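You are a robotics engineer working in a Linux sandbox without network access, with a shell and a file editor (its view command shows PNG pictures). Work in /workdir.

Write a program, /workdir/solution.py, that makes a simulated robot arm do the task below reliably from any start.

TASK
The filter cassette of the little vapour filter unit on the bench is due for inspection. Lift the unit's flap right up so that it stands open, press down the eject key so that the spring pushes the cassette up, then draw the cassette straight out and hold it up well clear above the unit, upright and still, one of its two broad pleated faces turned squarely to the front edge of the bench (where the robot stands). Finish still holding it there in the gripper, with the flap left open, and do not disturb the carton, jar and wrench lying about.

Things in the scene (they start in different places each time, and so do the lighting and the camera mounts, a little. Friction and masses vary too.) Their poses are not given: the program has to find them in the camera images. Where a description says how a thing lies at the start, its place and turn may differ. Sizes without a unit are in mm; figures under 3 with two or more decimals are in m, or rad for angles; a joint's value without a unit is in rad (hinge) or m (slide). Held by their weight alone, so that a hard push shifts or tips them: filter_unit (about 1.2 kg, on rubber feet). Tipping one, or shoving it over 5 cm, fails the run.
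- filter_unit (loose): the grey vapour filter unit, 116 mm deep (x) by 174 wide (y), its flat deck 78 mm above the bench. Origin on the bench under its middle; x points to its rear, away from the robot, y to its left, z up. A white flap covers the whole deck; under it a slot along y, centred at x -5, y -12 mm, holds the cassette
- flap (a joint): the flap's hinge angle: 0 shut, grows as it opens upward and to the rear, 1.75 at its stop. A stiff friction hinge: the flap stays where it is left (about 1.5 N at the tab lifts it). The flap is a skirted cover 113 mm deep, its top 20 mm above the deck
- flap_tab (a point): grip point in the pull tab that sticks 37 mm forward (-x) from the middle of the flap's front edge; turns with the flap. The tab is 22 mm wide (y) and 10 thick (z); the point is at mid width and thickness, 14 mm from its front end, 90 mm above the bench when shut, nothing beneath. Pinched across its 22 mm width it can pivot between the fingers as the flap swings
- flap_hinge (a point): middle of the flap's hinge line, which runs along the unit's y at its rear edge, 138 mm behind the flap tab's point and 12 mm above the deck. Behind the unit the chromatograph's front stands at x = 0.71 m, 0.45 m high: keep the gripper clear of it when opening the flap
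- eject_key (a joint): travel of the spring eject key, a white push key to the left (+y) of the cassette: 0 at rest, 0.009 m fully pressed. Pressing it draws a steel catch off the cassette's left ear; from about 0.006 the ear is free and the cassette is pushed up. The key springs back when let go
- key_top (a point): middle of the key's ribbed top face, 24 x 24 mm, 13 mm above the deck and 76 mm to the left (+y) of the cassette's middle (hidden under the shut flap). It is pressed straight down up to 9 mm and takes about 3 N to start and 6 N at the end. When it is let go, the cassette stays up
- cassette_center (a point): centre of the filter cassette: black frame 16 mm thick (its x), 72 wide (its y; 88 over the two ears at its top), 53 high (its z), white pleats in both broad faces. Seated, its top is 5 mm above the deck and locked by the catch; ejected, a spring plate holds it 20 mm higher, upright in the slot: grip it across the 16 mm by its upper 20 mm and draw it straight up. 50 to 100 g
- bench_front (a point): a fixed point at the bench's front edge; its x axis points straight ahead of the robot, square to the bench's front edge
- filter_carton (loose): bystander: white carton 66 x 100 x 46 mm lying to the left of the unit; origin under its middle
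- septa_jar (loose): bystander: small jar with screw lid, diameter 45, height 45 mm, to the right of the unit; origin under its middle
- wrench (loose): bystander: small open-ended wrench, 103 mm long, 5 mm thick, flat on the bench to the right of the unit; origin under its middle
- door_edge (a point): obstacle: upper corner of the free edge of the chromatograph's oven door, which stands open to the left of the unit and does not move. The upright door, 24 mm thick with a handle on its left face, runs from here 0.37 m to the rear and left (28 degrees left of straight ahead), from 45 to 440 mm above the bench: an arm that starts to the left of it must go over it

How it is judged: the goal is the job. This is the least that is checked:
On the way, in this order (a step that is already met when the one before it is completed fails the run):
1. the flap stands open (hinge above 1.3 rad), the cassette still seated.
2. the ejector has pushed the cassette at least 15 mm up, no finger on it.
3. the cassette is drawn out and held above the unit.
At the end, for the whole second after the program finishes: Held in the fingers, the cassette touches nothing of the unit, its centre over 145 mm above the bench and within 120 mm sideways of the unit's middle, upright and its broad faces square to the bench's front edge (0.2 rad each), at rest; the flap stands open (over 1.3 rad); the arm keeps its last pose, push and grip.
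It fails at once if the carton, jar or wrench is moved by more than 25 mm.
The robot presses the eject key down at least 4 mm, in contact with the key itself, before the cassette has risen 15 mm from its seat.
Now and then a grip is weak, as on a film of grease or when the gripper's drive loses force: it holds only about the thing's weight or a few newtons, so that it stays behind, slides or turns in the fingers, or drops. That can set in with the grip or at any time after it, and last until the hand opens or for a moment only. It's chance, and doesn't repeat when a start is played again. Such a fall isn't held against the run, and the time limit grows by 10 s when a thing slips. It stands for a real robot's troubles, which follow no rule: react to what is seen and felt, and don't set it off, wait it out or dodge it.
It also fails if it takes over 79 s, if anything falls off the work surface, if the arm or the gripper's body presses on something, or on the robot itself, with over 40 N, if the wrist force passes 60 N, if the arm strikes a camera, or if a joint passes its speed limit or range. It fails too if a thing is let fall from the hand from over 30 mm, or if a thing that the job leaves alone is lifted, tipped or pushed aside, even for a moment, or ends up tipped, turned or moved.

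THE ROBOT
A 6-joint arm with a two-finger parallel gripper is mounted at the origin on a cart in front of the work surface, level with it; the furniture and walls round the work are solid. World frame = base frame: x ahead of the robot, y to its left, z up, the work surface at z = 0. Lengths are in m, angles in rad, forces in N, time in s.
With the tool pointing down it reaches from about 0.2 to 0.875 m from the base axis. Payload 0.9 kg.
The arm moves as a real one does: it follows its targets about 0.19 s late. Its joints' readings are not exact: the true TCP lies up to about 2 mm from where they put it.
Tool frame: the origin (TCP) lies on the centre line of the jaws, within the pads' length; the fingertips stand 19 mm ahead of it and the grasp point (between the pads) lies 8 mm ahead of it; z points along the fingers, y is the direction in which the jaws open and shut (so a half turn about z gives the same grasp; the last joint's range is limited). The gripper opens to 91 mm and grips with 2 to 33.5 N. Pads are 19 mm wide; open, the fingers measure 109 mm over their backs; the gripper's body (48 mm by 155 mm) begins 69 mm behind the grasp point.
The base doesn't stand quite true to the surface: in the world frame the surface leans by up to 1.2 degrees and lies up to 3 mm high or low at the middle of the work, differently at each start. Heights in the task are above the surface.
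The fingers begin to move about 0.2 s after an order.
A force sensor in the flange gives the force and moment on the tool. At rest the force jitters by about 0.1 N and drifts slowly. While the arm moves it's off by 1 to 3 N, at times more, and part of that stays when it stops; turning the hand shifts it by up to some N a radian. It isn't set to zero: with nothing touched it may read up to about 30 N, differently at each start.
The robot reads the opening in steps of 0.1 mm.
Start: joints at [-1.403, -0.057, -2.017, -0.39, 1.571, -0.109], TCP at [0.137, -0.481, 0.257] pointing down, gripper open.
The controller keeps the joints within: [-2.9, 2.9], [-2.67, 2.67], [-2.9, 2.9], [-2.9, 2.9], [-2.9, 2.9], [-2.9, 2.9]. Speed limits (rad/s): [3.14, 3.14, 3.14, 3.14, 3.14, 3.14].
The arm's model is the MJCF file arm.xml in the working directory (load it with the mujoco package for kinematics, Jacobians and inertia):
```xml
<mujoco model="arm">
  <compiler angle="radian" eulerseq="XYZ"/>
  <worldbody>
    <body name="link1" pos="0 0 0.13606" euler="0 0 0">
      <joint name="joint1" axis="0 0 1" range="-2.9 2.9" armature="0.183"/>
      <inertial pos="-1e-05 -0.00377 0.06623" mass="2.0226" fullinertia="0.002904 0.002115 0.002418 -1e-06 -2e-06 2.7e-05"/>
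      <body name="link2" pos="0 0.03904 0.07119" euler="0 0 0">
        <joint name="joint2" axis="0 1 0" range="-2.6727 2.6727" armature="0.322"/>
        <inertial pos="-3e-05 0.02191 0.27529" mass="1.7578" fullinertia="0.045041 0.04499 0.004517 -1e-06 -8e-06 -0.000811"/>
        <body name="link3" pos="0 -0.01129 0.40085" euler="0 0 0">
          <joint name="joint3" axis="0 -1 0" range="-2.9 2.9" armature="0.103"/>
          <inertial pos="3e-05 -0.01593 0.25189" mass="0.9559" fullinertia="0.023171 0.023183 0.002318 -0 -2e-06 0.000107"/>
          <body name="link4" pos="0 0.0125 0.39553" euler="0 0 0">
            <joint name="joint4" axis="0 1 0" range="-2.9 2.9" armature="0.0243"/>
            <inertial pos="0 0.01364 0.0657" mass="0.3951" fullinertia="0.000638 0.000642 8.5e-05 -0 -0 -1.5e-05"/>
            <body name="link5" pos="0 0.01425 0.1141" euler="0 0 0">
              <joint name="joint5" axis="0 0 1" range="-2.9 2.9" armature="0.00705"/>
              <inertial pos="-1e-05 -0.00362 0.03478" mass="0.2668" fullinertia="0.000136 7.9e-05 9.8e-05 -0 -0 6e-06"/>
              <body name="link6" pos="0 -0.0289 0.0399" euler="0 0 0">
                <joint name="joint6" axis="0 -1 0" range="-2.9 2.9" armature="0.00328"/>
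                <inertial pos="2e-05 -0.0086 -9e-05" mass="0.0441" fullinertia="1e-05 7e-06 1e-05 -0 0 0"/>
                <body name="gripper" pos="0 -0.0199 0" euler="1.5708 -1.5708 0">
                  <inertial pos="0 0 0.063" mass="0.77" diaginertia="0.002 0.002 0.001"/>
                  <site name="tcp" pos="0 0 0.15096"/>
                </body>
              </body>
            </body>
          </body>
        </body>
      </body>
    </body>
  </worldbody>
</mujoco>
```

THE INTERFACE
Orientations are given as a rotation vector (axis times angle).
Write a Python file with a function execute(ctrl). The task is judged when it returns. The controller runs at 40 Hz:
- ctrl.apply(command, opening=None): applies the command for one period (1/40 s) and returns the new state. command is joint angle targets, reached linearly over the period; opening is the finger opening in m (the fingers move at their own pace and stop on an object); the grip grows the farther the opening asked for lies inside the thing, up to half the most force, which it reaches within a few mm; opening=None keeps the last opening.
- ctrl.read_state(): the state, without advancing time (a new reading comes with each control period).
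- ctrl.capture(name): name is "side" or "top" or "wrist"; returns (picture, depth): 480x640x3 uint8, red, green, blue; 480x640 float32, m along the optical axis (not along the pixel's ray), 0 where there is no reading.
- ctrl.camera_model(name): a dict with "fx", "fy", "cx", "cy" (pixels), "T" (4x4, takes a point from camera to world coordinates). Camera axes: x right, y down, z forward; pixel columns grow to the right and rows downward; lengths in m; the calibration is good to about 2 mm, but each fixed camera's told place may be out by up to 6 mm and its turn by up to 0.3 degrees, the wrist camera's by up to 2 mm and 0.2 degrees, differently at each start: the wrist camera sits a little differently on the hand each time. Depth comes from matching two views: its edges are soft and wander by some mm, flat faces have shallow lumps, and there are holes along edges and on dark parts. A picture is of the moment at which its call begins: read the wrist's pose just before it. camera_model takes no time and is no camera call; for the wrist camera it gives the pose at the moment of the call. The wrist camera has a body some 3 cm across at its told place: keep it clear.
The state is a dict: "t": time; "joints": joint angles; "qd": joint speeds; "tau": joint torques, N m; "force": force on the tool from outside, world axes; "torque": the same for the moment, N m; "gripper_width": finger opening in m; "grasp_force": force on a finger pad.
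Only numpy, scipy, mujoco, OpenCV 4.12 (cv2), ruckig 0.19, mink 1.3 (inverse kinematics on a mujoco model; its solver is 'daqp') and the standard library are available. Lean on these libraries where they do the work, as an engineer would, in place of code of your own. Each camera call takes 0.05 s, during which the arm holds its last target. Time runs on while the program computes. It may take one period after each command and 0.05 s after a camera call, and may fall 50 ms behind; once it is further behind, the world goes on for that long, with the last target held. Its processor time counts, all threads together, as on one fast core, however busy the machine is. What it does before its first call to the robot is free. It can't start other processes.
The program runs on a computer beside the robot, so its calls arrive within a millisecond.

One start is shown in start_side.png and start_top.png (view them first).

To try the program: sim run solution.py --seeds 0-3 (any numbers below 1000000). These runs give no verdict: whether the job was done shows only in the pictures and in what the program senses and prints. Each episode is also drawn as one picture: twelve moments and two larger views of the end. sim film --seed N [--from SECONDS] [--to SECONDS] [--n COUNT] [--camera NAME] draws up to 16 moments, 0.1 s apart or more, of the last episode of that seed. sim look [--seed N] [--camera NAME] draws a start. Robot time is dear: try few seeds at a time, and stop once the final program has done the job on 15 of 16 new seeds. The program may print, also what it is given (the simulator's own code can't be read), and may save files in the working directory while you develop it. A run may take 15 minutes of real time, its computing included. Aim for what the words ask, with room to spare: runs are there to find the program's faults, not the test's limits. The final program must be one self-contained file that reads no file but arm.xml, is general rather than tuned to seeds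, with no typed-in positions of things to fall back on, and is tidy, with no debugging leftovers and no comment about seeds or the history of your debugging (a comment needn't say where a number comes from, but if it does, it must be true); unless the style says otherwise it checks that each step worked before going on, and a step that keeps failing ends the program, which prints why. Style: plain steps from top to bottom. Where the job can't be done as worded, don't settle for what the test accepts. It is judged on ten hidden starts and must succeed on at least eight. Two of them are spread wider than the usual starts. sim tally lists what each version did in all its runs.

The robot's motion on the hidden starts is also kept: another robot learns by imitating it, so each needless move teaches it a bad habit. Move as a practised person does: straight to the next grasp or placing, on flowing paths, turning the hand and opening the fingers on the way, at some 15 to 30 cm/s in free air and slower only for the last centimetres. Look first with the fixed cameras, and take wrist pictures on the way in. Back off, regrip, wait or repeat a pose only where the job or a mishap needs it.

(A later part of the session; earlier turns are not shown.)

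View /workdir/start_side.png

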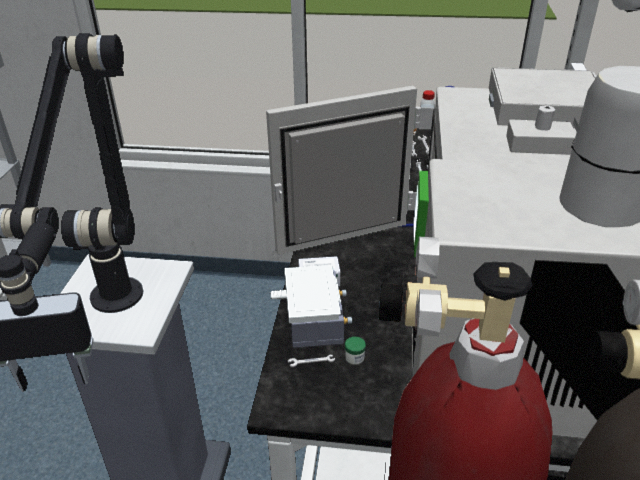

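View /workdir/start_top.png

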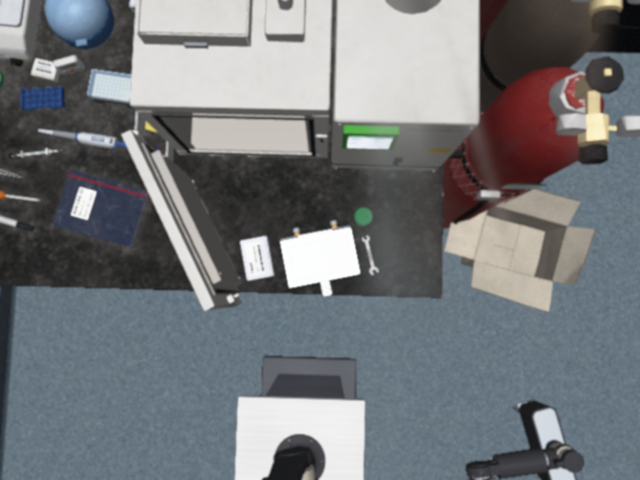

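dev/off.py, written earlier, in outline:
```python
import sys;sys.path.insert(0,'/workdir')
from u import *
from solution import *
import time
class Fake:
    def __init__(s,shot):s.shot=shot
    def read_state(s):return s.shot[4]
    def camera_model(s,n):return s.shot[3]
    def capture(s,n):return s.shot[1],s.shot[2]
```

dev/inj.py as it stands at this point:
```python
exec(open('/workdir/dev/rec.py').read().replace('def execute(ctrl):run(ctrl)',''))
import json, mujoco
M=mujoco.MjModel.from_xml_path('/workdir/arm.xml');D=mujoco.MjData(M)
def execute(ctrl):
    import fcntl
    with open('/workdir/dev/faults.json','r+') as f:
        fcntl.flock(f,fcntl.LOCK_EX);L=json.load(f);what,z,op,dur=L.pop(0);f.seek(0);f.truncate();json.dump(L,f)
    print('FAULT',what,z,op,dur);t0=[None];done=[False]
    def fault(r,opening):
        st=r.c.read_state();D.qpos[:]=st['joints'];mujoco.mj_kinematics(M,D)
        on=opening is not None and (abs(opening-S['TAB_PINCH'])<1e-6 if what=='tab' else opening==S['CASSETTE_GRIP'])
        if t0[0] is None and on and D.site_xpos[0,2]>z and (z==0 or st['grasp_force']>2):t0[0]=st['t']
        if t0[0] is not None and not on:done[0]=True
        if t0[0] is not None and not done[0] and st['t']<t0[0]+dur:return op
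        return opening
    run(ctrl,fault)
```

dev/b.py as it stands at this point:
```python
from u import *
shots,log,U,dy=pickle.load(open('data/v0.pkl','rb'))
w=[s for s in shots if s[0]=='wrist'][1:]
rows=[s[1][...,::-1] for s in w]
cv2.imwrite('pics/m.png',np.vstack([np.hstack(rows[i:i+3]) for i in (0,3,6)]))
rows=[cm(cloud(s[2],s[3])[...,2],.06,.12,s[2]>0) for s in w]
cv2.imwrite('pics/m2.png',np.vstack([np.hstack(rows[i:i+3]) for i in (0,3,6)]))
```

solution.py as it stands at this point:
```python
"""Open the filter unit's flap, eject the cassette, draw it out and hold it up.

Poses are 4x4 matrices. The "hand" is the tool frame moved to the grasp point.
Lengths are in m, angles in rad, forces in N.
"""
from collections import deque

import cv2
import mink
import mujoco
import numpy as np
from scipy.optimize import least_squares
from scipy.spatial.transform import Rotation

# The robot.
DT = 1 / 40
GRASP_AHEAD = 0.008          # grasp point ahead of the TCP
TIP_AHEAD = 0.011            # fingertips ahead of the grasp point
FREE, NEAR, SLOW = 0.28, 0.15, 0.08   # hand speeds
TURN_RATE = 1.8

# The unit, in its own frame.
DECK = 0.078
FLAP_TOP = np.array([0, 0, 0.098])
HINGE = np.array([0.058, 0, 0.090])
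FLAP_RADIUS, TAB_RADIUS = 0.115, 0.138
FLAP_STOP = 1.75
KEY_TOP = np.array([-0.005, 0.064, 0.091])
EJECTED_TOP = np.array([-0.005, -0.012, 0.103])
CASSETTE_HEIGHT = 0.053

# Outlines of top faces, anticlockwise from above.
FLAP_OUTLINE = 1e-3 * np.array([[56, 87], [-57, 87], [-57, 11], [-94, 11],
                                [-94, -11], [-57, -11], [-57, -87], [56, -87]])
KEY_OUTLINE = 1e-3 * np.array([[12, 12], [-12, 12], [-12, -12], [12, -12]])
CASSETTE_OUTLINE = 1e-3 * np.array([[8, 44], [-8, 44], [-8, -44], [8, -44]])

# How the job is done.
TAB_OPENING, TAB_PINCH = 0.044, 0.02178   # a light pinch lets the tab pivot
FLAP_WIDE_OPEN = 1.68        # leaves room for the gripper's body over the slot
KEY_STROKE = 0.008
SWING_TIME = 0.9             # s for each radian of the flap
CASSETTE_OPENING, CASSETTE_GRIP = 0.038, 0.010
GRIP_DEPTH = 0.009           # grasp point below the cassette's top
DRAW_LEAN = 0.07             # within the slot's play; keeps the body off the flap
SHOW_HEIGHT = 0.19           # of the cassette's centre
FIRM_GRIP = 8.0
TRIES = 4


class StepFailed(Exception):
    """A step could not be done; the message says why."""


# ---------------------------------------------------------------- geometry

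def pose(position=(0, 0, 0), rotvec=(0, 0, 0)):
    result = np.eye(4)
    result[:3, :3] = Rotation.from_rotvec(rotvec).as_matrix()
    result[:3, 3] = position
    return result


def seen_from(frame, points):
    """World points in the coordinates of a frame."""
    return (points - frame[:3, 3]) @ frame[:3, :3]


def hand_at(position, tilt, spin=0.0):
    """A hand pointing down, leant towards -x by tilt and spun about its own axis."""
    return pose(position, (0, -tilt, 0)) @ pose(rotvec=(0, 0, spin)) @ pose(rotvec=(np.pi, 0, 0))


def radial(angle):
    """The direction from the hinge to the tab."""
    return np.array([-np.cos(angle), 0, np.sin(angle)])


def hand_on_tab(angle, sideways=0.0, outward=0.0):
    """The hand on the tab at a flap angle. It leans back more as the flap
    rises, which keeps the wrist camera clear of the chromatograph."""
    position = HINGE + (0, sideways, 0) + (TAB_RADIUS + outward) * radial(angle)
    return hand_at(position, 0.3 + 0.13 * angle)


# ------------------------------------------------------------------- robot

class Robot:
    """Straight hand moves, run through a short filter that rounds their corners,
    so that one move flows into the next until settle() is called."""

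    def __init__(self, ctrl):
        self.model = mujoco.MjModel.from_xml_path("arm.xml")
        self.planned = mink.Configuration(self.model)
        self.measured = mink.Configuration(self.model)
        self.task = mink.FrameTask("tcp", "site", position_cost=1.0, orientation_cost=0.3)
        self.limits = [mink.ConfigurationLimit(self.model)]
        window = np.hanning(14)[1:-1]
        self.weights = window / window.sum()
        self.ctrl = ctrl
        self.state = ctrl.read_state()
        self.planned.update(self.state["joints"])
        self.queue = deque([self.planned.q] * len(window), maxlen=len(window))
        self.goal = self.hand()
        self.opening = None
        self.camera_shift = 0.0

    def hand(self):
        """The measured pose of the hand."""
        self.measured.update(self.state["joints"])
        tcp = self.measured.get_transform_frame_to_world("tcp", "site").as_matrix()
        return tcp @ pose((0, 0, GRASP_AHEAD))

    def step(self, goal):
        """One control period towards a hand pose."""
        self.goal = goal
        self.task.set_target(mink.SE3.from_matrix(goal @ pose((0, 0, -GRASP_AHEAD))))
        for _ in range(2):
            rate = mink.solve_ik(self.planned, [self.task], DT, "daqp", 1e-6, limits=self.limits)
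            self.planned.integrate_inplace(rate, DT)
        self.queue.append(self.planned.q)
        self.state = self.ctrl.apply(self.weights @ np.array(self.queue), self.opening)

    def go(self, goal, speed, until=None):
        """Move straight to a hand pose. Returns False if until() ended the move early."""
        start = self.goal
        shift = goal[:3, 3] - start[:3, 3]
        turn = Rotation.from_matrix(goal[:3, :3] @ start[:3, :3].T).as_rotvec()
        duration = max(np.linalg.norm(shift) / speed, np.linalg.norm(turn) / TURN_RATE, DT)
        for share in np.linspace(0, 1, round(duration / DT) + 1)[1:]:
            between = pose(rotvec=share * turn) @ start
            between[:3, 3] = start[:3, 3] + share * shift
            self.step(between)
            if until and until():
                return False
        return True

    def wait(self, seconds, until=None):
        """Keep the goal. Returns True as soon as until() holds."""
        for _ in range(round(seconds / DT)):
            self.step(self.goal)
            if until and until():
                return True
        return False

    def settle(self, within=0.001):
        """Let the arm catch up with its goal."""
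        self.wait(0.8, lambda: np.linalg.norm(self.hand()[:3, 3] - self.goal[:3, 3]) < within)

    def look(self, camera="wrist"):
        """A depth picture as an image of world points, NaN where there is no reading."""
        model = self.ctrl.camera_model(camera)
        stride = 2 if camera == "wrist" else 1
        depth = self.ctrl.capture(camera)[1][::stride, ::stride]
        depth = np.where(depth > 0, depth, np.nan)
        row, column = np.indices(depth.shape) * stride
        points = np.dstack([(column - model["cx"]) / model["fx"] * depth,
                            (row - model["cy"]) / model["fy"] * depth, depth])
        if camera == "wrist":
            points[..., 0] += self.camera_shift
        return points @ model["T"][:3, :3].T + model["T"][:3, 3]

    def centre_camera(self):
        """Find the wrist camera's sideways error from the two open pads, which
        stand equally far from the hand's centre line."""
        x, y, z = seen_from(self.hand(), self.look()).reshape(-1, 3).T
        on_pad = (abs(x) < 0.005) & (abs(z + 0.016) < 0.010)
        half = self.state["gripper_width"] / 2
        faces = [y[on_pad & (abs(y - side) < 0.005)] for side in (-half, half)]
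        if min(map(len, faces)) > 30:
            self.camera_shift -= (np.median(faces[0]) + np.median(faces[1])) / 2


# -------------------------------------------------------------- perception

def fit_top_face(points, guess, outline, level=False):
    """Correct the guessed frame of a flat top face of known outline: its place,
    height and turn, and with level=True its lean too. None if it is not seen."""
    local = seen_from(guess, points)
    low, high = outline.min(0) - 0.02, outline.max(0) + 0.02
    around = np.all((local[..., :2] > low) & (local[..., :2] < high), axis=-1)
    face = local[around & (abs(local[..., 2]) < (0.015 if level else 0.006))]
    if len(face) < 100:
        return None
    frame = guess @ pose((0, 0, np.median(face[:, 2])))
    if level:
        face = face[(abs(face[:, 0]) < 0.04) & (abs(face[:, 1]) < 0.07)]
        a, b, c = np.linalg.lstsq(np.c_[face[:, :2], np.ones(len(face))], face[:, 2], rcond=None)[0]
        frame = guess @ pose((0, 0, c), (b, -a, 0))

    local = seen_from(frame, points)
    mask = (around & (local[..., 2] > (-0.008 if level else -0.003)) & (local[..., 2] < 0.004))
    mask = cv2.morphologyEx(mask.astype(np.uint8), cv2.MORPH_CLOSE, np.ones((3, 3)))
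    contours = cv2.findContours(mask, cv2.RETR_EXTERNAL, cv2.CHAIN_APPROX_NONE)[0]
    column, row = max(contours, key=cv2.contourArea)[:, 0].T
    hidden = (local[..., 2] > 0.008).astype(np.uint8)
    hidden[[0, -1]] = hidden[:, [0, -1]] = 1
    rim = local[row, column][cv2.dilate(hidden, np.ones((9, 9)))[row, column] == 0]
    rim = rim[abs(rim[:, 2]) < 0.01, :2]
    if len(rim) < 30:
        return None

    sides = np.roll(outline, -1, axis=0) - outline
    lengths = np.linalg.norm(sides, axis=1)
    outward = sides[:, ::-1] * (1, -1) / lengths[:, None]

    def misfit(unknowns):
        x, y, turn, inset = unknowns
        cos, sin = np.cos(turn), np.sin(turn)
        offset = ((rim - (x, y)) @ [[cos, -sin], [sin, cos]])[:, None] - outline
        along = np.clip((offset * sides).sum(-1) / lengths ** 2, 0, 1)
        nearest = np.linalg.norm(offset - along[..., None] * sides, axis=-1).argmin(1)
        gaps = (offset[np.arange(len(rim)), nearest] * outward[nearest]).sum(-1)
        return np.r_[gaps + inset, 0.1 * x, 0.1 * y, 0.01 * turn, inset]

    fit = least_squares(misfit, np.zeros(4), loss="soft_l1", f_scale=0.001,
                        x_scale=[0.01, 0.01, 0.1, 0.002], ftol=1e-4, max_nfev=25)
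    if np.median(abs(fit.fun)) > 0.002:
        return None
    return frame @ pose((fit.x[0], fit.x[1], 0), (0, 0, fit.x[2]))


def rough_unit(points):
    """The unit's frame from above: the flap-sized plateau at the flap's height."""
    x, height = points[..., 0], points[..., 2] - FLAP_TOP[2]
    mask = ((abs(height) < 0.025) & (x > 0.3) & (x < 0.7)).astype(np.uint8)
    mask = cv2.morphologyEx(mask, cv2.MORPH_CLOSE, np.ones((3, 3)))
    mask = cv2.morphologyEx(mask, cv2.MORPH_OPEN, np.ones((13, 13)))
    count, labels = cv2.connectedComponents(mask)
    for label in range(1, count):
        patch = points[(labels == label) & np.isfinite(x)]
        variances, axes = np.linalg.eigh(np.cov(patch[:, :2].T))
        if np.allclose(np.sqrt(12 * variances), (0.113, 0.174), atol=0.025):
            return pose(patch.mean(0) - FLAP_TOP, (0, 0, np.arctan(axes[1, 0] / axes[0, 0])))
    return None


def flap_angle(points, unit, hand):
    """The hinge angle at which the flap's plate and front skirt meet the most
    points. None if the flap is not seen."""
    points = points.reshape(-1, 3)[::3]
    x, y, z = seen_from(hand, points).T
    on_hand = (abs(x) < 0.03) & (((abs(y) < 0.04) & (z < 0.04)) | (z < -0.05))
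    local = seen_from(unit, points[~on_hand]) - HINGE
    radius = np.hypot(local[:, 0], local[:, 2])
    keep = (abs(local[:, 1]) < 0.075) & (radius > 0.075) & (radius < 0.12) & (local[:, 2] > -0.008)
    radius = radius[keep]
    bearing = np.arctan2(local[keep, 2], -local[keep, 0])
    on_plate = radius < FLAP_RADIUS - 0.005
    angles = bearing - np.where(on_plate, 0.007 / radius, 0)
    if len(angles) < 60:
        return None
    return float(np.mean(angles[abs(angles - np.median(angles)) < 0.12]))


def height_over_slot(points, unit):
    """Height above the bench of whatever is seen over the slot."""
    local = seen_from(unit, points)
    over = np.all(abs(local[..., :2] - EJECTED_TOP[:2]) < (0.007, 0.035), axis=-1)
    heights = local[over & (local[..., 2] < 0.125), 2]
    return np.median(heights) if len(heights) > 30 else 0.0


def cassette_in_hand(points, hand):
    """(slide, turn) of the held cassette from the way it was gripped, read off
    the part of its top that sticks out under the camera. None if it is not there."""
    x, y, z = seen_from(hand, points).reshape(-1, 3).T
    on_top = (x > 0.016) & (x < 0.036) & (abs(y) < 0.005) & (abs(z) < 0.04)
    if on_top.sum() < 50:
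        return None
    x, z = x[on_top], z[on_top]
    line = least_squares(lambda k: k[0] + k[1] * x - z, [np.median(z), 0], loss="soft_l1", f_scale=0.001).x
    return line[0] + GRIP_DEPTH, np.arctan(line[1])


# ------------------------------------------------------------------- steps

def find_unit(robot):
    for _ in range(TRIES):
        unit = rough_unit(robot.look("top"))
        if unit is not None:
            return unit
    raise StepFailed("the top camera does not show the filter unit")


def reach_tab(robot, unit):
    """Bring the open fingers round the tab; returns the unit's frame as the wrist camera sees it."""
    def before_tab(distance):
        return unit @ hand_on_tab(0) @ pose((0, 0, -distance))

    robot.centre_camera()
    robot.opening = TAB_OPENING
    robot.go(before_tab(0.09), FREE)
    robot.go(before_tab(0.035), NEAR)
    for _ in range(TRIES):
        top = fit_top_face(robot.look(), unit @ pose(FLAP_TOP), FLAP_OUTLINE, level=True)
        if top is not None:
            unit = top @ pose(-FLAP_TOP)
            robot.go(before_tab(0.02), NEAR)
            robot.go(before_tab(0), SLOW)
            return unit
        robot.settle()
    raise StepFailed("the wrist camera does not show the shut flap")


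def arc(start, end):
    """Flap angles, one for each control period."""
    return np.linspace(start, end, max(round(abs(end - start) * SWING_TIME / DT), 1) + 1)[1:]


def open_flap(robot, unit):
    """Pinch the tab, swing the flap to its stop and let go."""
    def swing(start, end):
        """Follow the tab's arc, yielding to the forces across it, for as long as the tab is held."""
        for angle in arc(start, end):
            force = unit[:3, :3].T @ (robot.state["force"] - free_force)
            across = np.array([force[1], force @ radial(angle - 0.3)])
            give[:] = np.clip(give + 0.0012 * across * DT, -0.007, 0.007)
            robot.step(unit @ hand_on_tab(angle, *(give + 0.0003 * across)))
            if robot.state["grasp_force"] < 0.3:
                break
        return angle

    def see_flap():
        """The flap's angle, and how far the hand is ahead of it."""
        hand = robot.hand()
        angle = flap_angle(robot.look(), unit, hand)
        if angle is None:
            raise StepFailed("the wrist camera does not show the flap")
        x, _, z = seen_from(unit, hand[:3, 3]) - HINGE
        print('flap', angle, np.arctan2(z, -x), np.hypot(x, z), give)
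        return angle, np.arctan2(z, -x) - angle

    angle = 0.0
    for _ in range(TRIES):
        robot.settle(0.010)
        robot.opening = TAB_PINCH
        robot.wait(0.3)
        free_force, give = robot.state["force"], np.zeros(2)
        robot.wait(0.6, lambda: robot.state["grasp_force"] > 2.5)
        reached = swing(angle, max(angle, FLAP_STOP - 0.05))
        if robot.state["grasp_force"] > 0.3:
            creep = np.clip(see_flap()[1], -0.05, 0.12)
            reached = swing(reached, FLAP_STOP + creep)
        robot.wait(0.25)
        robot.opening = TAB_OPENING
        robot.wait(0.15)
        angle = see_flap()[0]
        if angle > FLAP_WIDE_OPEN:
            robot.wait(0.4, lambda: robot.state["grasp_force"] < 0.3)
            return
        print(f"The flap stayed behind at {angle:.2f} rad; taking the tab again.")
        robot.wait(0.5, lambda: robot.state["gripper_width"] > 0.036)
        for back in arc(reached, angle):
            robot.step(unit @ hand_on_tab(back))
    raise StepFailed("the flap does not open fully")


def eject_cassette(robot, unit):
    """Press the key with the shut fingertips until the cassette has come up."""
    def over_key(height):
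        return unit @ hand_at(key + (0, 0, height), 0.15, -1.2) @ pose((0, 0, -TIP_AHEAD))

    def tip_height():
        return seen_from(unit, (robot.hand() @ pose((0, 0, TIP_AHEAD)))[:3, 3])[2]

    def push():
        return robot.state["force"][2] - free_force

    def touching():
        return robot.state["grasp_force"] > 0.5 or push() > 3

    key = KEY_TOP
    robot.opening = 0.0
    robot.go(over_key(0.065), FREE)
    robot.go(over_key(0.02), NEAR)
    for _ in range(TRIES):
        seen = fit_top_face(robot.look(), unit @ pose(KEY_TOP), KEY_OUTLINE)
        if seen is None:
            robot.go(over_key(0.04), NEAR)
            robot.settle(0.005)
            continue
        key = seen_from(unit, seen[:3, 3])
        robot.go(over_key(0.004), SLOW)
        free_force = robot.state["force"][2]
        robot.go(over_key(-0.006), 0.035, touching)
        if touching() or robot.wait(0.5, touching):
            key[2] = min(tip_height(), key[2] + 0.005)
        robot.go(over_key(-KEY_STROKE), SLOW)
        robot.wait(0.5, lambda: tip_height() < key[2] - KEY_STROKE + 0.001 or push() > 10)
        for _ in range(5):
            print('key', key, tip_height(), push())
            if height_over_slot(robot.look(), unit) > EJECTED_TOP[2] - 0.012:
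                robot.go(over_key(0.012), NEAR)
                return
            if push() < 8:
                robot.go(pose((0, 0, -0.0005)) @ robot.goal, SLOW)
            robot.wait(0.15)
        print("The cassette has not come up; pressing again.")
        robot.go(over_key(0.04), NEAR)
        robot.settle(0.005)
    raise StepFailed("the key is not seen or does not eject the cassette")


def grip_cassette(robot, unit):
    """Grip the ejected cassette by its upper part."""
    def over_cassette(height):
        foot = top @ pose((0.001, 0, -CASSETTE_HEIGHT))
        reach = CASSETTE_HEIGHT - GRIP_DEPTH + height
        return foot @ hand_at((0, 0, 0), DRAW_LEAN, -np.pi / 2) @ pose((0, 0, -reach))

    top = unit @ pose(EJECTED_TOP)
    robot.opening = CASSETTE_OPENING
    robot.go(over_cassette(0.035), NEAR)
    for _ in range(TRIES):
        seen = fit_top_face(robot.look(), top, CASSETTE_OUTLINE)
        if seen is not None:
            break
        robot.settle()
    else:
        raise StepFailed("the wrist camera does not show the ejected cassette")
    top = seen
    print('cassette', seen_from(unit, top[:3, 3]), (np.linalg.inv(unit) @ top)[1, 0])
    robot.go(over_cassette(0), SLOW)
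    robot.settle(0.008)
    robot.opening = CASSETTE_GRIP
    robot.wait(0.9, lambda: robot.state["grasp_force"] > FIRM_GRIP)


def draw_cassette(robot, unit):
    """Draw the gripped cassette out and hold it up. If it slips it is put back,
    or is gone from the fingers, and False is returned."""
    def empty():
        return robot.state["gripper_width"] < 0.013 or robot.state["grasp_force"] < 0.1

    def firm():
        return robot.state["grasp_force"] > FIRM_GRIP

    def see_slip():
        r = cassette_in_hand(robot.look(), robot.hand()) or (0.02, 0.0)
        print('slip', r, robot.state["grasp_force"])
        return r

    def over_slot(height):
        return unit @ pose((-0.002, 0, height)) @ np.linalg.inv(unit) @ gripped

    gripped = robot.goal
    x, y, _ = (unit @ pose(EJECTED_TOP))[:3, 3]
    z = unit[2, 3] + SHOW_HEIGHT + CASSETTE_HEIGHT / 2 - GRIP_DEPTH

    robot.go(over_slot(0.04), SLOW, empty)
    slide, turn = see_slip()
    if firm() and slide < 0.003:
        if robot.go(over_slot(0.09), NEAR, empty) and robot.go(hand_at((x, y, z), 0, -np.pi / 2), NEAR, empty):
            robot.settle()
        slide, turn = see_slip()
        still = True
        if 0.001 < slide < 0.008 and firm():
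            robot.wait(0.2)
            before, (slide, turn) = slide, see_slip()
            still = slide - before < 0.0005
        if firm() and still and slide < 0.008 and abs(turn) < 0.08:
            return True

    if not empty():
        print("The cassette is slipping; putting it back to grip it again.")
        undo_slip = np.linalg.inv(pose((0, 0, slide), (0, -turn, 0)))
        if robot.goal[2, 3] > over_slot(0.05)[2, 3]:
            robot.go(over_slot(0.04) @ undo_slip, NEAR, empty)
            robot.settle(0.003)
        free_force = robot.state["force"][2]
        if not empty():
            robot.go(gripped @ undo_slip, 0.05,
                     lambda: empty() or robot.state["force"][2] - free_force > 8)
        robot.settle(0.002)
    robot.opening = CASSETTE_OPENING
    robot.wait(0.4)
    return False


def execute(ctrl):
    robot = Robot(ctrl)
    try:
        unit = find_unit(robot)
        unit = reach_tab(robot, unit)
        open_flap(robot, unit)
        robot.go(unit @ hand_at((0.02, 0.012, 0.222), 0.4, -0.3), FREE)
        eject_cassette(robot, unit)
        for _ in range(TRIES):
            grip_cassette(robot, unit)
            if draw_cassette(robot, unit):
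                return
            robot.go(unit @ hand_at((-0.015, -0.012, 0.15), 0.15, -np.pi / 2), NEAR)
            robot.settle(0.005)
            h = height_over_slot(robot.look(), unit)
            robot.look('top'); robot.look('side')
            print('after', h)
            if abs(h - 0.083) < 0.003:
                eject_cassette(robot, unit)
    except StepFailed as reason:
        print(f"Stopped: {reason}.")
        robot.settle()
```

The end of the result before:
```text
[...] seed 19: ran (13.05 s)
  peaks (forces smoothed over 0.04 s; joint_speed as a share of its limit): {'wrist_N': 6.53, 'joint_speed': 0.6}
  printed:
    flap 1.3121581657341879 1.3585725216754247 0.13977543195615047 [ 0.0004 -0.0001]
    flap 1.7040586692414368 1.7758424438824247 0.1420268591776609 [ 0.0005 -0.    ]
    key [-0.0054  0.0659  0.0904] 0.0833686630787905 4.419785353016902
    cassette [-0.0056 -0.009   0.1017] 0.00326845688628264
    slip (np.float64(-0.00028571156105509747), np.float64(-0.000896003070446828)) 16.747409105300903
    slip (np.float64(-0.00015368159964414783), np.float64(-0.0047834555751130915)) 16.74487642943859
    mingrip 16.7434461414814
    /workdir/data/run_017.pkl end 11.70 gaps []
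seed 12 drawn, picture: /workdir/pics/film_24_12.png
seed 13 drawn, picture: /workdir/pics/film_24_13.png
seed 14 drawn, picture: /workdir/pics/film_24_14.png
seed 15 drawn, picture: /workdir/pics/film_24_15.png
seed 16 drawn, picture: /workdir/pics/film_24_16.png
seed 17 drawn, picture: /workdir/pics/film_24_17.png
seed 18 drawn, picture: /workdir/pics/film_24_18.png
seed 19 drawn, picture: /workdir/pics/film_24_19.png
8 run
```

```bash
cd /workdir; cat > dev/i.py <<'E'
from off import *
rows=[]
for f in range(18):
    shots,log,units=pickle.load(open('data/run_%03d.pkl'%f,'rb'));U=units[0];r=rb(shots[1]);r.centre_camera();sh=r.camera_shift
    x,y,z=seen_from(r.hand(),r.look()).reshape(-1,3).T
    k=(x>0)&(x<.015)&(z>-.05)&(z<-.02)&(abs(abs(y)-.052)<.003);sx=np.median(x[k])
    for s in shots[5:]:
        if s[0]=='wrist' and s[4]['gripper_width']>.025 and s[4]['t']>7.5:
            r=rb(s);r.camera_shift=sh;c=fit_top_face(r.look(),U@pose(EJECTED_TOP),CASSETTE_OUTLINE)
            if c is not None:break
    r=rb(shots[2]);r.camera_shift=sh
    rows.append([sx*1000,sh*1000,*seen_from(U,c[:3,3])*1000,U[0,3],U[1,3],U[1,0]]);print(f,np.array(rows[-1]),k.sum())
print(np.corrcoef(np.array(rows).T)[0],np.mean(rows,0),np.std(rows,0))
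shots,log,units=pickle.load(open('data/run_013.pkl','rb'));r=rb(shots[4]);P=r.look().reshape(-1,3);k=(P[:,0]>.69)&(P[:,2]>.08);print(np.percentile(P[k,0],[1,5,50,95]))
E
python dev/i.py
```

```text
0 [  8.4776   0.2979  -5.9865  -9.4559 102.0008   0.4803  -0.1687   0.0388] 624
1 [  6.9588   0.0468  -4.7663  -7.7961 102.0748   0.5674  -0.1363  -0.2741] 537
2 [  9.7604  -0.4375  -6.4456 -10.6759 101.4039   0.5109  -0.1168  -0.1502] 534
3 [  8.2299  -0.4834  -5.149   -9.1824 102.043    0.5003  -0.1263  -0.0929] 587
4 [  8.292    0.7501  -5.3117 -10.0646 102.9552   0.5734  -0.1279  -0.1685] 612
5 [  8.6284  -0.0407  -5.6198 -10.3199 101.8367   0.5577  -0.0799  -0.2822] 582
6 [  7.195    1.5392  -4.9636  -8.8992 102.2844   0.5115  -0.0149  -0.2316] 611
7 [  6.141   -0.2886  -5.1828  -7.3366 102.6562   0.5417  -0.086   -0.3043] 679
8 [  7.9372   0.8866  -5.0863  -8.81   102.1278   0.5055  -0.056    0.1721] 549
9 [  8.1398  -0.6882  -6.1074  -9.6134 102.0833   0.5818  -0.1215   0.1634] 563
10 [  6.9262  -0.3863  -5.3465  -8.9038 102.4806   0.5667  -0.1229   0.2152] 654
11 [  8.9863   0.2782  -6.1656 -11.0673 101.8516   0.5125  -0.0768  -0.1998] 546
12 [  7.5794  -0.8772  -6.5924  -9.2916 102.3546   0.5682   0.0281  -0.1641] 667
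13 [  8.538    1.8307  -5.4405 -10.1116 102.1439   0.5906  -0.1324  -0.2949] 592
14 [  7.1708   0.5311  -4.762   -8.1731 102.3431   0.5586  -0.1152  -0.1124] 604
15 [  8.8182   0.514   -6.4923  -9.7754 102.077    0.5722  -0.1485  -0.0963] 724
16 [  7.277    0.1048  -4.7677  -7.5706 101.9727   0.5635  -0.0354  -0.2796] 509
17 [  7.7969   1.2103  -5.6065  -9.0046 101.7427   0.5493  -0.0227  -0.2895] 561
[ 1.      0.0483 -0.6462 -0.89   -0.5849 -0.2239 -0.2862  0.0632] [  7.9363   0.266   -5.544   -9.2251 102.1351   0.5451  -0.0922  -0.1306] [0.8664 0.7412 0.5998 1.0161 0.3414 0.0319 0.0517 0.1659]
[0.7108 0.7122 0.7298 0.7316]
```

```bash
cd /workdir; cat > dev/j.py <<'E'
from off import *
import itertools
d=np.array([np.cos(np.radians(28)),np.sin(np.radians(28))]);n=np.array([d[1],-d[0]]);E=np.array([.39,.17])
for f in sorted(glob.glob('data/start*.pkl')):
    D=pickle.load(open(f,'rb'));P=cloud(D['side'][1],D['side'][2])[D['side'][1]>0]
    a=(P[:,:2]-E)@d;b=(P[:,:2]-E)@n;k=(P[:,2]>.12)&(P[:,2]<.4)&(abs(b)<.05)
    print([ (lo,round(float(np.median(b[k&(a>lo/1e3)&(a<lo/1e3+.02)]))*1000) if (k&(a>lo/1e3)&(a<lo/1e3+.02)).sum()>30 else None) for lo in range(-20,200,20)])
shots,log,units=pickle.load(open('data/run_017.pkl','rb'));U=units[0];r=rb(shots[0]);H=[]
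for q,s,op in log[75::4]:
    r.state=s;H.append((s['t'],np.linalg.inv(U)@r.hand()))
class C(Fake):
    def apply(s,q,o):return s.shot[4]
def door(P,rad):
    a=(P[:,:2]-E)@d;b=(P[:,:2]-E)@n
    return (np.hypot(np.maximum(-a,0),np.maximum(b-.012,0))-rad).min()
body=np.array([[x,y,z] for x in(-.012,.012) for y in np.linspace(-.0655,.0655,9) for z in(-.075,-.11,-.15)])
for x,y,yaw in [(.48,.03,-.35),(.48,.05,-.45),(.48,.05,.45),(.55,.06,-.45),(.55,.06,.45),(.6,-.1,.45),(.6,-.1,-.45),(.46,-.2,.45),(.46,-.05,0),(.46,-.2,-.45)]:
    V=pose((x,y,0),(0,0,yaw));r=Robot(C(shots[0]));r.go(V@H[0][1],.3);out=[];qs=[]
    for t,h in H:
        G=V@h;r.step(G);r.step(G);X=r.planned.data.xpos;qs.append(r.planned.q)
        B=body@G[:3,:3].T+G[:3,3];cam=(G@[.073,-.02,-.138,1])[None,:3];tip=np.array([(G@[.0095,s,.011,1])[:3] for s in(-.03,.03)])
        out.append([door(B,.012),door(cam,.018),door(np.linspace(X[4],X[6],6),.035),.71-max(B[:,0].max()+.012,cam[0,0]+.018,tip[:,0].max())])
    out=np.array(out);print(x,y,yaw,'body,cam,wrist,GC mm',(out.min(0)*1000).round(),'at',[round(H[i][0],1) for i in out.argmin(0)],'|q|max',abs(np.array(qs)).max(0).round(2))
E
python dev/j.py
```

```text
[(-20, 4), (0, 11), (20, 24), (40, 35), (60, 35), (80, 34), (100, 32), (120, 31), (140, 32), (160, 34), (180, 34)]
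[(-20, 15), (0, 20), (20, 32), (40, 41), (60, 43), (80, 45), (100, 45), (120, 43), (140, 42), (160, 42), (180, 42)]
[(-20, 8), (0, 13), (20, 20), (40, 30), (60, 34), (80, 37), (100, 37), (120, 36), (140, 34), (160, 34), (180, 34)]
[(-20, 20), (0, 25), (20, 33), (40, 44), (60, 45), (80, 46), (100, 46), (120, 47), (140, 47), (160, 46), (180, 45)]
0.48 0.03 -0.35 body,cam,wrist,GC mm [ 11.  68.  34. 123.] at [2.9, 2.6, 7.9, 5.8] |q|max [0.29 0.69 2.66 1.42 1.56 1.86]
0.48 0.05 -0.45 body,cam,wrist,GC mm [-12.  47.  19. 125.] at [2.6, 2.6, 7.8, 5.8] |q|max [0.18 0.72 2.66 1.36 1.56 2.01]
0.48 0.05 0.45 body,cam,wrist,GC mm [ 24.  94.  34. 124.] at [7.8, 2.9, 8.0, 6.0] |q|max [0.51 0.31 2.63 1.36 1.81 1.07]
0.55 0.06 -0.45 body,cam,wrist,GC mm [-12.  71.   5.  55.] at [2.5, 2.6, 2.6, 5.8] |q|max [0.18 0.41 2.54 1.31 1.56 2.03]
0.55 0.06 0.45 body,cam,wrist,GC mm [ 48. 111.  38.  54.] at [7.8, 2.8, 8.0, 6.0] |q|max [0.41 0.3  2.45 1.33 1.8  1.1 ]
0.6 -0.1 0.45 body,cam,wrist,GC mm [213. 276. 164.   4.] at [7.8, 2.8, 8.0, 6.0] |q|max [0.63 0.41 2.24 1.17 1.92 0.97]
0.6 -0.1 -0.45 body,cam,wrist,GC mm [148. 236. 148.   5.] at [2.6, 2.6, 7.8, 5.8] |q|max [0.47 0.45 2.39 1.34 1.56 1.75]
0.46 -0.2 0.45 body,cam,wrist,GC mm [246. 313. 254. 144.] at [7.7, 5.7, 8.0, 6.0] |q|max [0.95 0.21 2.44 1.09 2.02 1.34]
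0.46 -0.05 0 body,cam,wrist,GC mm [118. 163. 108. 147.] at [6.5, 2.8, 7.9, 6.0] |q|max [0.73 0.46 2.7  1.45 1.7  1.31]
0.46 -0.2 -0.45 body,cam,wrist,GC mm [224. 288. 220. 145.] at [2.8, 2.8, 7.9, 5.8] |q|max [0.93 0.4  2.61 1.45 1.65 1.48]
```

```bash
cd /workdir; cat > dev/k.py <<'E'
from off import *
im=np.zeros((1000,1000,3),np.uint8);S=3
for g in range(0,1000,30):cv2.line(im,(g,0),(g,1000),(50,50,50) if g%150 else (0,0,140));cv2.line(im,(0,g),(1000,g),(50,50,50) if g%150 else (0,0,140))
def put(P,col):
    P=P[(P[:,2]>.11)&(P[:,2]<.42)];i=((.65-P[:,0])*1000*S).astype(int);j=((.35-P[:,1])*1000*S).astype(int);k=(i>=0)&(i<1000)&(j>=0)&(j<800);im[i[k],j[k]]=col
for f in sorted(glob.glob('data/start*.pkl')):
    D=pickle.load(open(f,'rb'));put(cloud(D['side'][1],D['side'][2])[D['side'][1]>0],(0,160,0))
for f in range(18):
    shots,log,units=pickle.load(open('data/run_%03d.pkl'%f,'rb'))
    for s in shots:
        if s[0]=='wrist':P=cloud(s[2],s[3])[s[2]>.2];put(P[P[:,1]>.13],(255,255,255))
cv2.imwrite('pics/m.png',im)
E
python dev/k.py
```

View /workdir/pics/m.png

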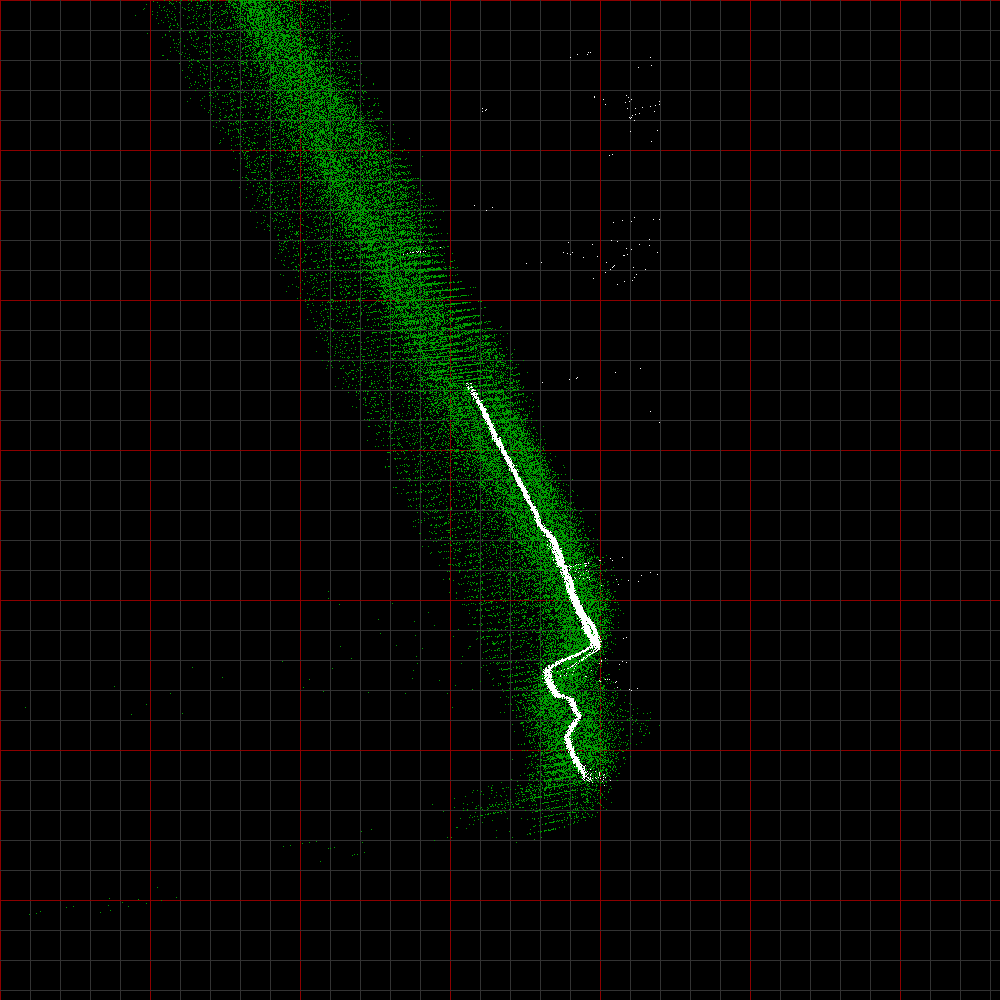

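```bash
cd /workdir; cat > dev/j.py <<'E'
from off import *
poly=np.array([[.385,.18],[.388,.153],[.411,.15],[.434,.151],[.7,.29],[.7,.4],[.45,.4]],np.float32)*1000
def door(P,rad):return min(-cv2.pointPolygonTest(poly,(float(p[0]*1000),float(p[1]*1000)),True) for p in P)-rad
shots,log,units=pickle.load(open('data/run_017.pkl','rb'))
class C(Fake):
    def apply(s,q,o):return s.shot[4]
body=np.array([[x,y,z] for x in(-.012,.012) for y in np.linspace(-.0655,.0655,9) for z in(-.069,-.11,-.159)])
c={'tab.3':hand_at((-.078,0,.09),.3),'tab0':hand_at((-.078,0,.09),0),'tab-.2':hand_at((-.078,0,.09),-.2),'a.6':hand_at(HINGE+.138*radial(.6),.18),'key-1.2':hand_at((-.005,.064,.1),.15,-1.2),'key-1':hand_at((-.005,.064,.1),.15,-1.),'keyin':hand_at((-.012,.062,.17),.17,-1.1),'mid':hand_at((0,.04,.19),.27,-.75)}
print(' '*18,list(c))
for x,y,yaw in [(.5,.03,-.3),(.48,.03,-.35),(.48,.05,-.45),(.48,.05,0),(.48,.05,.45),(.55,.06,-.45),(.55,.06,.45)]:
    V=pose((x,y,0),(0,0,yaw));r=Robot(C(shots[0]));o=[]
    for n,h in c.items():
        G=V@h;r.go(G,.5);r.wait(.1);X=r.planned.data.xpos;B=body@G[:3,:3].T+G[:3,3]
        o.append('%d/%d'%(door(B,12),door(np.linspace(X[4],X[6],6),32)))
    print(x,y,yaw,o)
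E
python dev/j.py
```

```text
                   ['tab.3', 'tab0', 'tab-.2', 'a.6', 'key-1.2', 'key-1', 'keyin', 'mid']
0.5 0.03 -0.3 ['7/53', '19/65', '26/78', '17/62', '31/28', '41/28', '34/24', '52/41']
0.48 0.03 -0.35 ['7/52', '15/61', '21/74', '13/58', '27/24', '35/24', '29/21', '45/36']
0.48 0.05 -0.45 ['-22/20', '-9/34', '-1/50', '-12/30', '1/7', '13/7', '5/2', '29/16']
0.48 0.05 0 ['24/78', '22/68', '22/69', '22/69', '16/7', '10/7', '13/7', '10/28']
0.48 0.05 0.45 ['71/129', '59/101', '44/87', '54/106', '0/24', '-10/24', '-3/30', '2/53']
0.55 0.06 -0.45 ['-26/1', '11/32', '22/52', '6/26', '16/14', '27/14', '15/7', '46/19']
0.55 0.06 0.45 ['58/114', '54/94', '54/82', '54/98', '24/27', '13/27', '20/30', '26/51']
```

```bash
cd /workdir; python - <<'E'
s=open('solution.py').read()
def rep(a,b):
    global s
    assert s.count(a)==1,a
    s=s.replace(a,b)
rep("HINGE = np.array([0.058,","HINGE = np.array([0.060,")
rep('''[[56, 87], [-57, 87], [-57, 11], [-94, 11],
                                [-94, -11], [-57, -11], [-57, -87], [56, -87]]''','''[[58, 87], [-55, 87], [-55, 11], [-92, 11],
                                [-92, -11], [-55, -11], [-55, -87], [58, -87]]''')
rep('''def hand_at(position, tilt, spin=0.0):
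    """A hand pointing down, leant towards -x by tilt and spun about its own axis."""
    return pose(position, (0, -tilt, 0))''','''def hand_at(position, tilt, spin=0.0, roll=0.0):
    """A hand pointing down, leant towards -x by tilt and towards -y by roll,
    and spun about its own axis."""
    return pose(position, (roll, -tilt, 0))''')
rep("0.3 + 0.13 * angle","0.3 * angle")
rep("0.15, -1.2) @","0.15, -1.2, 0.15) @")
rep("self.camera_shift = 0.0","self.camera_shift = np.zeros(3)")
rep('''        if camera == "wrist":
            points[..., 0] += self.camera_shift
        return points @ model["T"][:3, :3].T + model["T"][:3, 3]
''','''        origin = model["T"][:3, 3]
        if camera == "wrist":
            origin = origin + self.hand()[:3, :3] @ self.camera_shift
        return points @ model["T"][:3, :3].T + origin
''')
a=s.index("    def centre_camera");b=s.index("# -------------------------------------------------------------- perception")
s=s[:a]+'''    def calibrate_camera(self):
        """Find how far the wrist camera sits off its told place, from the open
        fingers: their flanks give the hand's x, the middle between the pads its y."""
        x, y, z = seen_from(self.hand(), self.look()).reshape(-1, 3).T
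        half = self.state["gripper_width"] / 2
        flanks = x[(abs(x - PAD_WIDTH / 2) < 0.007) & (abs(abs(y) - half - 0.0065) < 0.003)
                   & (abs(z + 0.035) < 0.015)]
        pads = [y[(abs(x) < 0.005) & (abs(y - side) < 0.005) & (abs(z + 0.016) < 0.010)]
                for side in (-half, half)]
        if len(flanks) > 30:
            self.camera_shift[0] = PAD_WIDTH / 2 - np.median(flanks)
        if min(map(len, pads)) > 30:
            self.camera_shift[1] = -(np.median(pads[0]) + np.median(pads[1])) / 2


'''+s[b:]
rep("robot.centre_camera()","robot.calibrate_camera()")
rep("FREE, NEAR, SLOW =","PAD_WIDTH = 0.019\nFREE, NEAR, SLOW =")
rep("# The unit, in its own frame.","CHROMATOGRAPH_X = 0.71\n\n# The unit, in its own frame.")
rep("local = seen_from(unit, points[~on_hand]) - HINGE","local = seen_from(unit, points[~on_hand & (points[:, 0] < CHROMATOGRAPH_X - 0.012)]) - HINGE")
rep('''    angles = bearing - np.where(on_plate, 0.007 / radius, 0)
''','''    angles = bearing - np.where(on_plate, 0.006 / radius, 0)
    angles = angles[angles < FLAP_STOP + 0.15]
''')
rep('''    def before_tab(distance):
        return unit @ hand_on_tab(0) @ pose((0, 0, -distance))
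''','''    def over_tab(height, right=0.0):
        return unit @ pose((0, -right, height)) @ hand_on_tab(0)
''')
rep('''    robot.go(before_tab(0.09), FREE)
    robot.go(before_tab(0.035), NEAR)
''','''    robot.go(over_tab(0.095, 0.025), FREE)      # from the right, away from the oven door
    robot.go(over_tab(0.05, 0.008), NEAR)
''')
rep("before_tab(0.02)","over_tab(0.025)")
rep("before_tab(0)","over_tab(0)")
rep("hand_at((0.02, 0.012, 0.222), 0.4, -0.3)","hand_at((0.02, 0.012, 0.222), 0.4, -0.3, 0.04)")
rep("        print('key', key, tip","        print('key', robot.camera_shift, key, tip")
open('solution.py','w').write(s)
E
echo '[["cas",0.125,0.018,0.25],["cas",0.155,0.018,0.25],["cas",0.185,0.018,0.25],["cas",0.15,0.0162,0.075]]' > dev/faults.json; sim run dev/inj.py --seeds 15,20,23,52
```

```text
seed 15: stopped at 26.37 s: the program stopped with an error, or used up its computing time (26.37 s)
  peaks (forces smoothed over 0.04 s; joint_speed as a share of its limit): {'wrist_N': 11.06, 'joint_speed': 0.57}
  printed:
    Traceback (most recent call last):
      File "/workdir/dev/inj.py", line 16, in execute
        run(ctrl,fault)
        ~~~^^^^^^^^^^^^
      File "<string>", line 25, in run
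    OSError: [Errno 27] File too large
    FAULT cas 0.185 0.018 0.25
    flap 1.3237164076005314 1.3607292274975404 0.13880873090757356 [ 0.0005 -0.0002]
    flap 1.6932995029331173 1.7683283398759047 0.14150359415324446 [ 0.0006 -0.0001]
    key [0.0012 0.0018 0.    ] [-0.0059  0.0644  0.091 ] 0.08397731183609405 5.060120223147729
    cassette [-0.0058 -0.0112  0.1021] 0.006609047531853545
    slip (np.float64(-0.0003738243686238398), np.float64(0.008312403633953651)) 16.710232235491276
    slip (0.02, 0.0) 0.0
    after 0.08058252207825675
    key [0.0012 0.0018 0.    ] [-0.006   0.0639  0.0916] 0.08454664993637896 5.42638981556206
    key [0.0012 0.0018 0.    ] [-0.006   0.0639  0.0916] 0.08421115386908155 5.592851538571019
    key [0.0012 0.0018 0.    ] [-0.006   0.0639  0.0916] 0.08386022807212547 6.004828620365402
    key [0.0012 0.0018 0.    ] [-0.006   0.0639  0.0916] 0.08342086156506569 6.202510990146954
    key [0.0012 0.0018 0.    ] [-0.006   0.0639  0.0916] 0.08296798133948217 6.170616405564988
    The cassette has not come up; pressing again.
    key [0.0012 0.0018 0.    ] [-0.006   0.0641  0.091 ] 0.08392287401192612 4.925981164329304
    key [0.0012 0.0018 0.    ] [-0.006   0.0641  0.091 ] 0.08365257730170422 4.921486004768264
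    key [0.0012 0.0018 0.    ] [-0.006   0.0641  0.091 ] 0.08331036011338112 5.059397338468333
    key [0.0012 0.0018 0.    ] [-0.006   0.0641  0.091 ] 0.08296883668479921 5.985053555972929
    key [0.0012 0.0018 0.    ] [-0.006   0.0641  0.091 ] 0.08278940420674609 7.37110930859269
    The cassette has not come up; pressing again.
    key [0.0012 0.0018 0.    ] [-0.0061  0.0642  0.0909] 0.08392634923434263 5.232256281061424
    key [0.0012 0.0018 0.    ] [-0.0061  0.0642  0.0909] 0.08365389957793727 5.484921211543572
    key [0.0012 0.0018 0.    ] [-0.0061  0.0642  0.0909] 0.08331388032482073 5.300830422035407
    key [0.0012 0.0018 0.    ] [-0.0061  0.0642  0.0909] 0.08289852063750193 5.833305382143598
    key [0.0012 0.0018 0.    ] [-0.0061  0.0642  0.0909] 0.08268537423951877 7.2186036419435045
    The cassette has not come up; pressing again.
    key [0.0012 0.0018 0.    ] [-0.006   0.0644  0.091 ] 0.08399858159021169 6.108104341111885
    key [0.0012 0.0018 0.    ] [-0.006   0.0644  0.091 ] 0.08372868676645866 5.84559412747577
    key [0.0012 0.0018 0.    ] [-0.006   0.0644  0.091 ] 0.08338486156494626 5.874703443896272
    key [0.0012 0.0018 0.    ] [-0.006   0.0644  0.091 ] 0.08294839410422274 6.279604343535648
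    key [0.0012 0.0018 0.    ] [-0.006   0.0644  0.091 ] 0.08266516597631898 7.38544285216265
    The cassette has not come up; pressing again.
    Stopped: the key is not seen or does not eject the cassette.
    mingrip 0.0
    /workdir/data/run_021.pkl end 26.38 gaps [(12.57, 0.175)]
seed 20: ran (14.7 s)
  peaks (forces smoothed over 0.04 s; joint_speed as a share of its limit): {'wrist_N': 6.32, 'joint_speed': 0.56}
  printed:
    FAULT cas 0.155 0.018 0.25
    flap 1.33167218171558 1.3628374090966313 0.13783467404897373 [ 0.0013 -0.0017]
    flap 1.7002755147720947 1.7655478503265634 0.1401179997289372 [ 0.0014 -0.002 ]
    key [0.0014 0.     0.    ] [-0.0054  0.0644  0.092 ] 0.0849612854766793 5.063281894559376
    cassette [-0.0057 -0.0111  0.1023] -0.004673449838424913
    slip (np.float64(-0.00033615425128460767), np.float64(0.006034916649537577)) 16.719664111733437
    slip (0.02, 0.0) 0.0
    after 0.053685702538201895
    Stopped: the wrist camera does not show the ejected cassette.
    mingrip 0.0
    /workdir/data/run_020.pkl end 13.40 gaps [(12.32, 0.175)]
seed 23: ran (13.1 s)
  peaks (forces smoothed over 0.04 s; joint_speed as a share of its limit): {'wrist_N': 6.04, 'joint_speed': 0.57}
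  printed:
    FAULT cas 0.15 0.0162 0.075
    flap 1.326216762408696 1.3577018615054577 0.13879929789410278 [0.     0.0001]
    flap 1.6954917633146478 1.761417493289587 0.14130443266693785 [0.     0.0001]
    key [ 0.0021 -0.0002  0.    ] [-0.0065  0.0647  0.0921] 0.08502407286580592 5.100324241757369
    cassette [-0.0064 -0.0114  0.1024] 0.004843766626376364
    slip (np.float64(-0.00029626912428848927), np.float64(0.0015487690655577664)) 16.72443889081478
    slip (np.float64(0.00020450586973270492), np.float64(0.010746844186440903)) 16.748404875397682
    mingrip 5.818744444607837e-10
    /workdir/data/run_018.pkl end 11.75 gaps []
seed 52: ran (14.87 s)
  peaks (forces smoothed over 0.04 s; joint_speed as a share of its limit): {'wrist_N': 6.44, 'joint_speed': 0.57}
  printed:
    FAULT cas 0.125 0.018 0.25
    flap 1.3335976276701516 1.3595315787857005 0.13918038179844727 [ 0.0006 -0.0002]
    flap 1.7033263350612893 1.7586289815174336 0.14198166140624763 [ 0.0007 -0.0002]
    key [0.0022 0.0006 0.    ] [-0.0053  0.0648  0.0922] 0.08515748559961889 6.306008706459404
    cassette [-0.0047 -0.0104  0.1018] 0.0012543173587196905
    slip (np.float64(-6.48586697234773e-05), np.float64(0.0011054058718196497)) 16.706958152353764
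    slip (np.float64(0.001139193154857254), np.float64(0.0071913431026710195)) 0.0
    after 0.08926504140057925
    Stopped: the wrist camera does not show the ejected cassette.
    mingrip 16.68669607490301
    /workdir/data/run_019.pkl end 13.57 gaps [(12.5, 0.175)]
seed 15 drawn, picture: /workdir/pics/film_28_15.png
seed 20 drawn, picture: /workdir/pics/film_28_20.png
seed 23 drawn, picture: /workdir/pics/film_28_23.png
seed 52 drawn, picture: /workdir/pics/film_28_52.png
4 run
```

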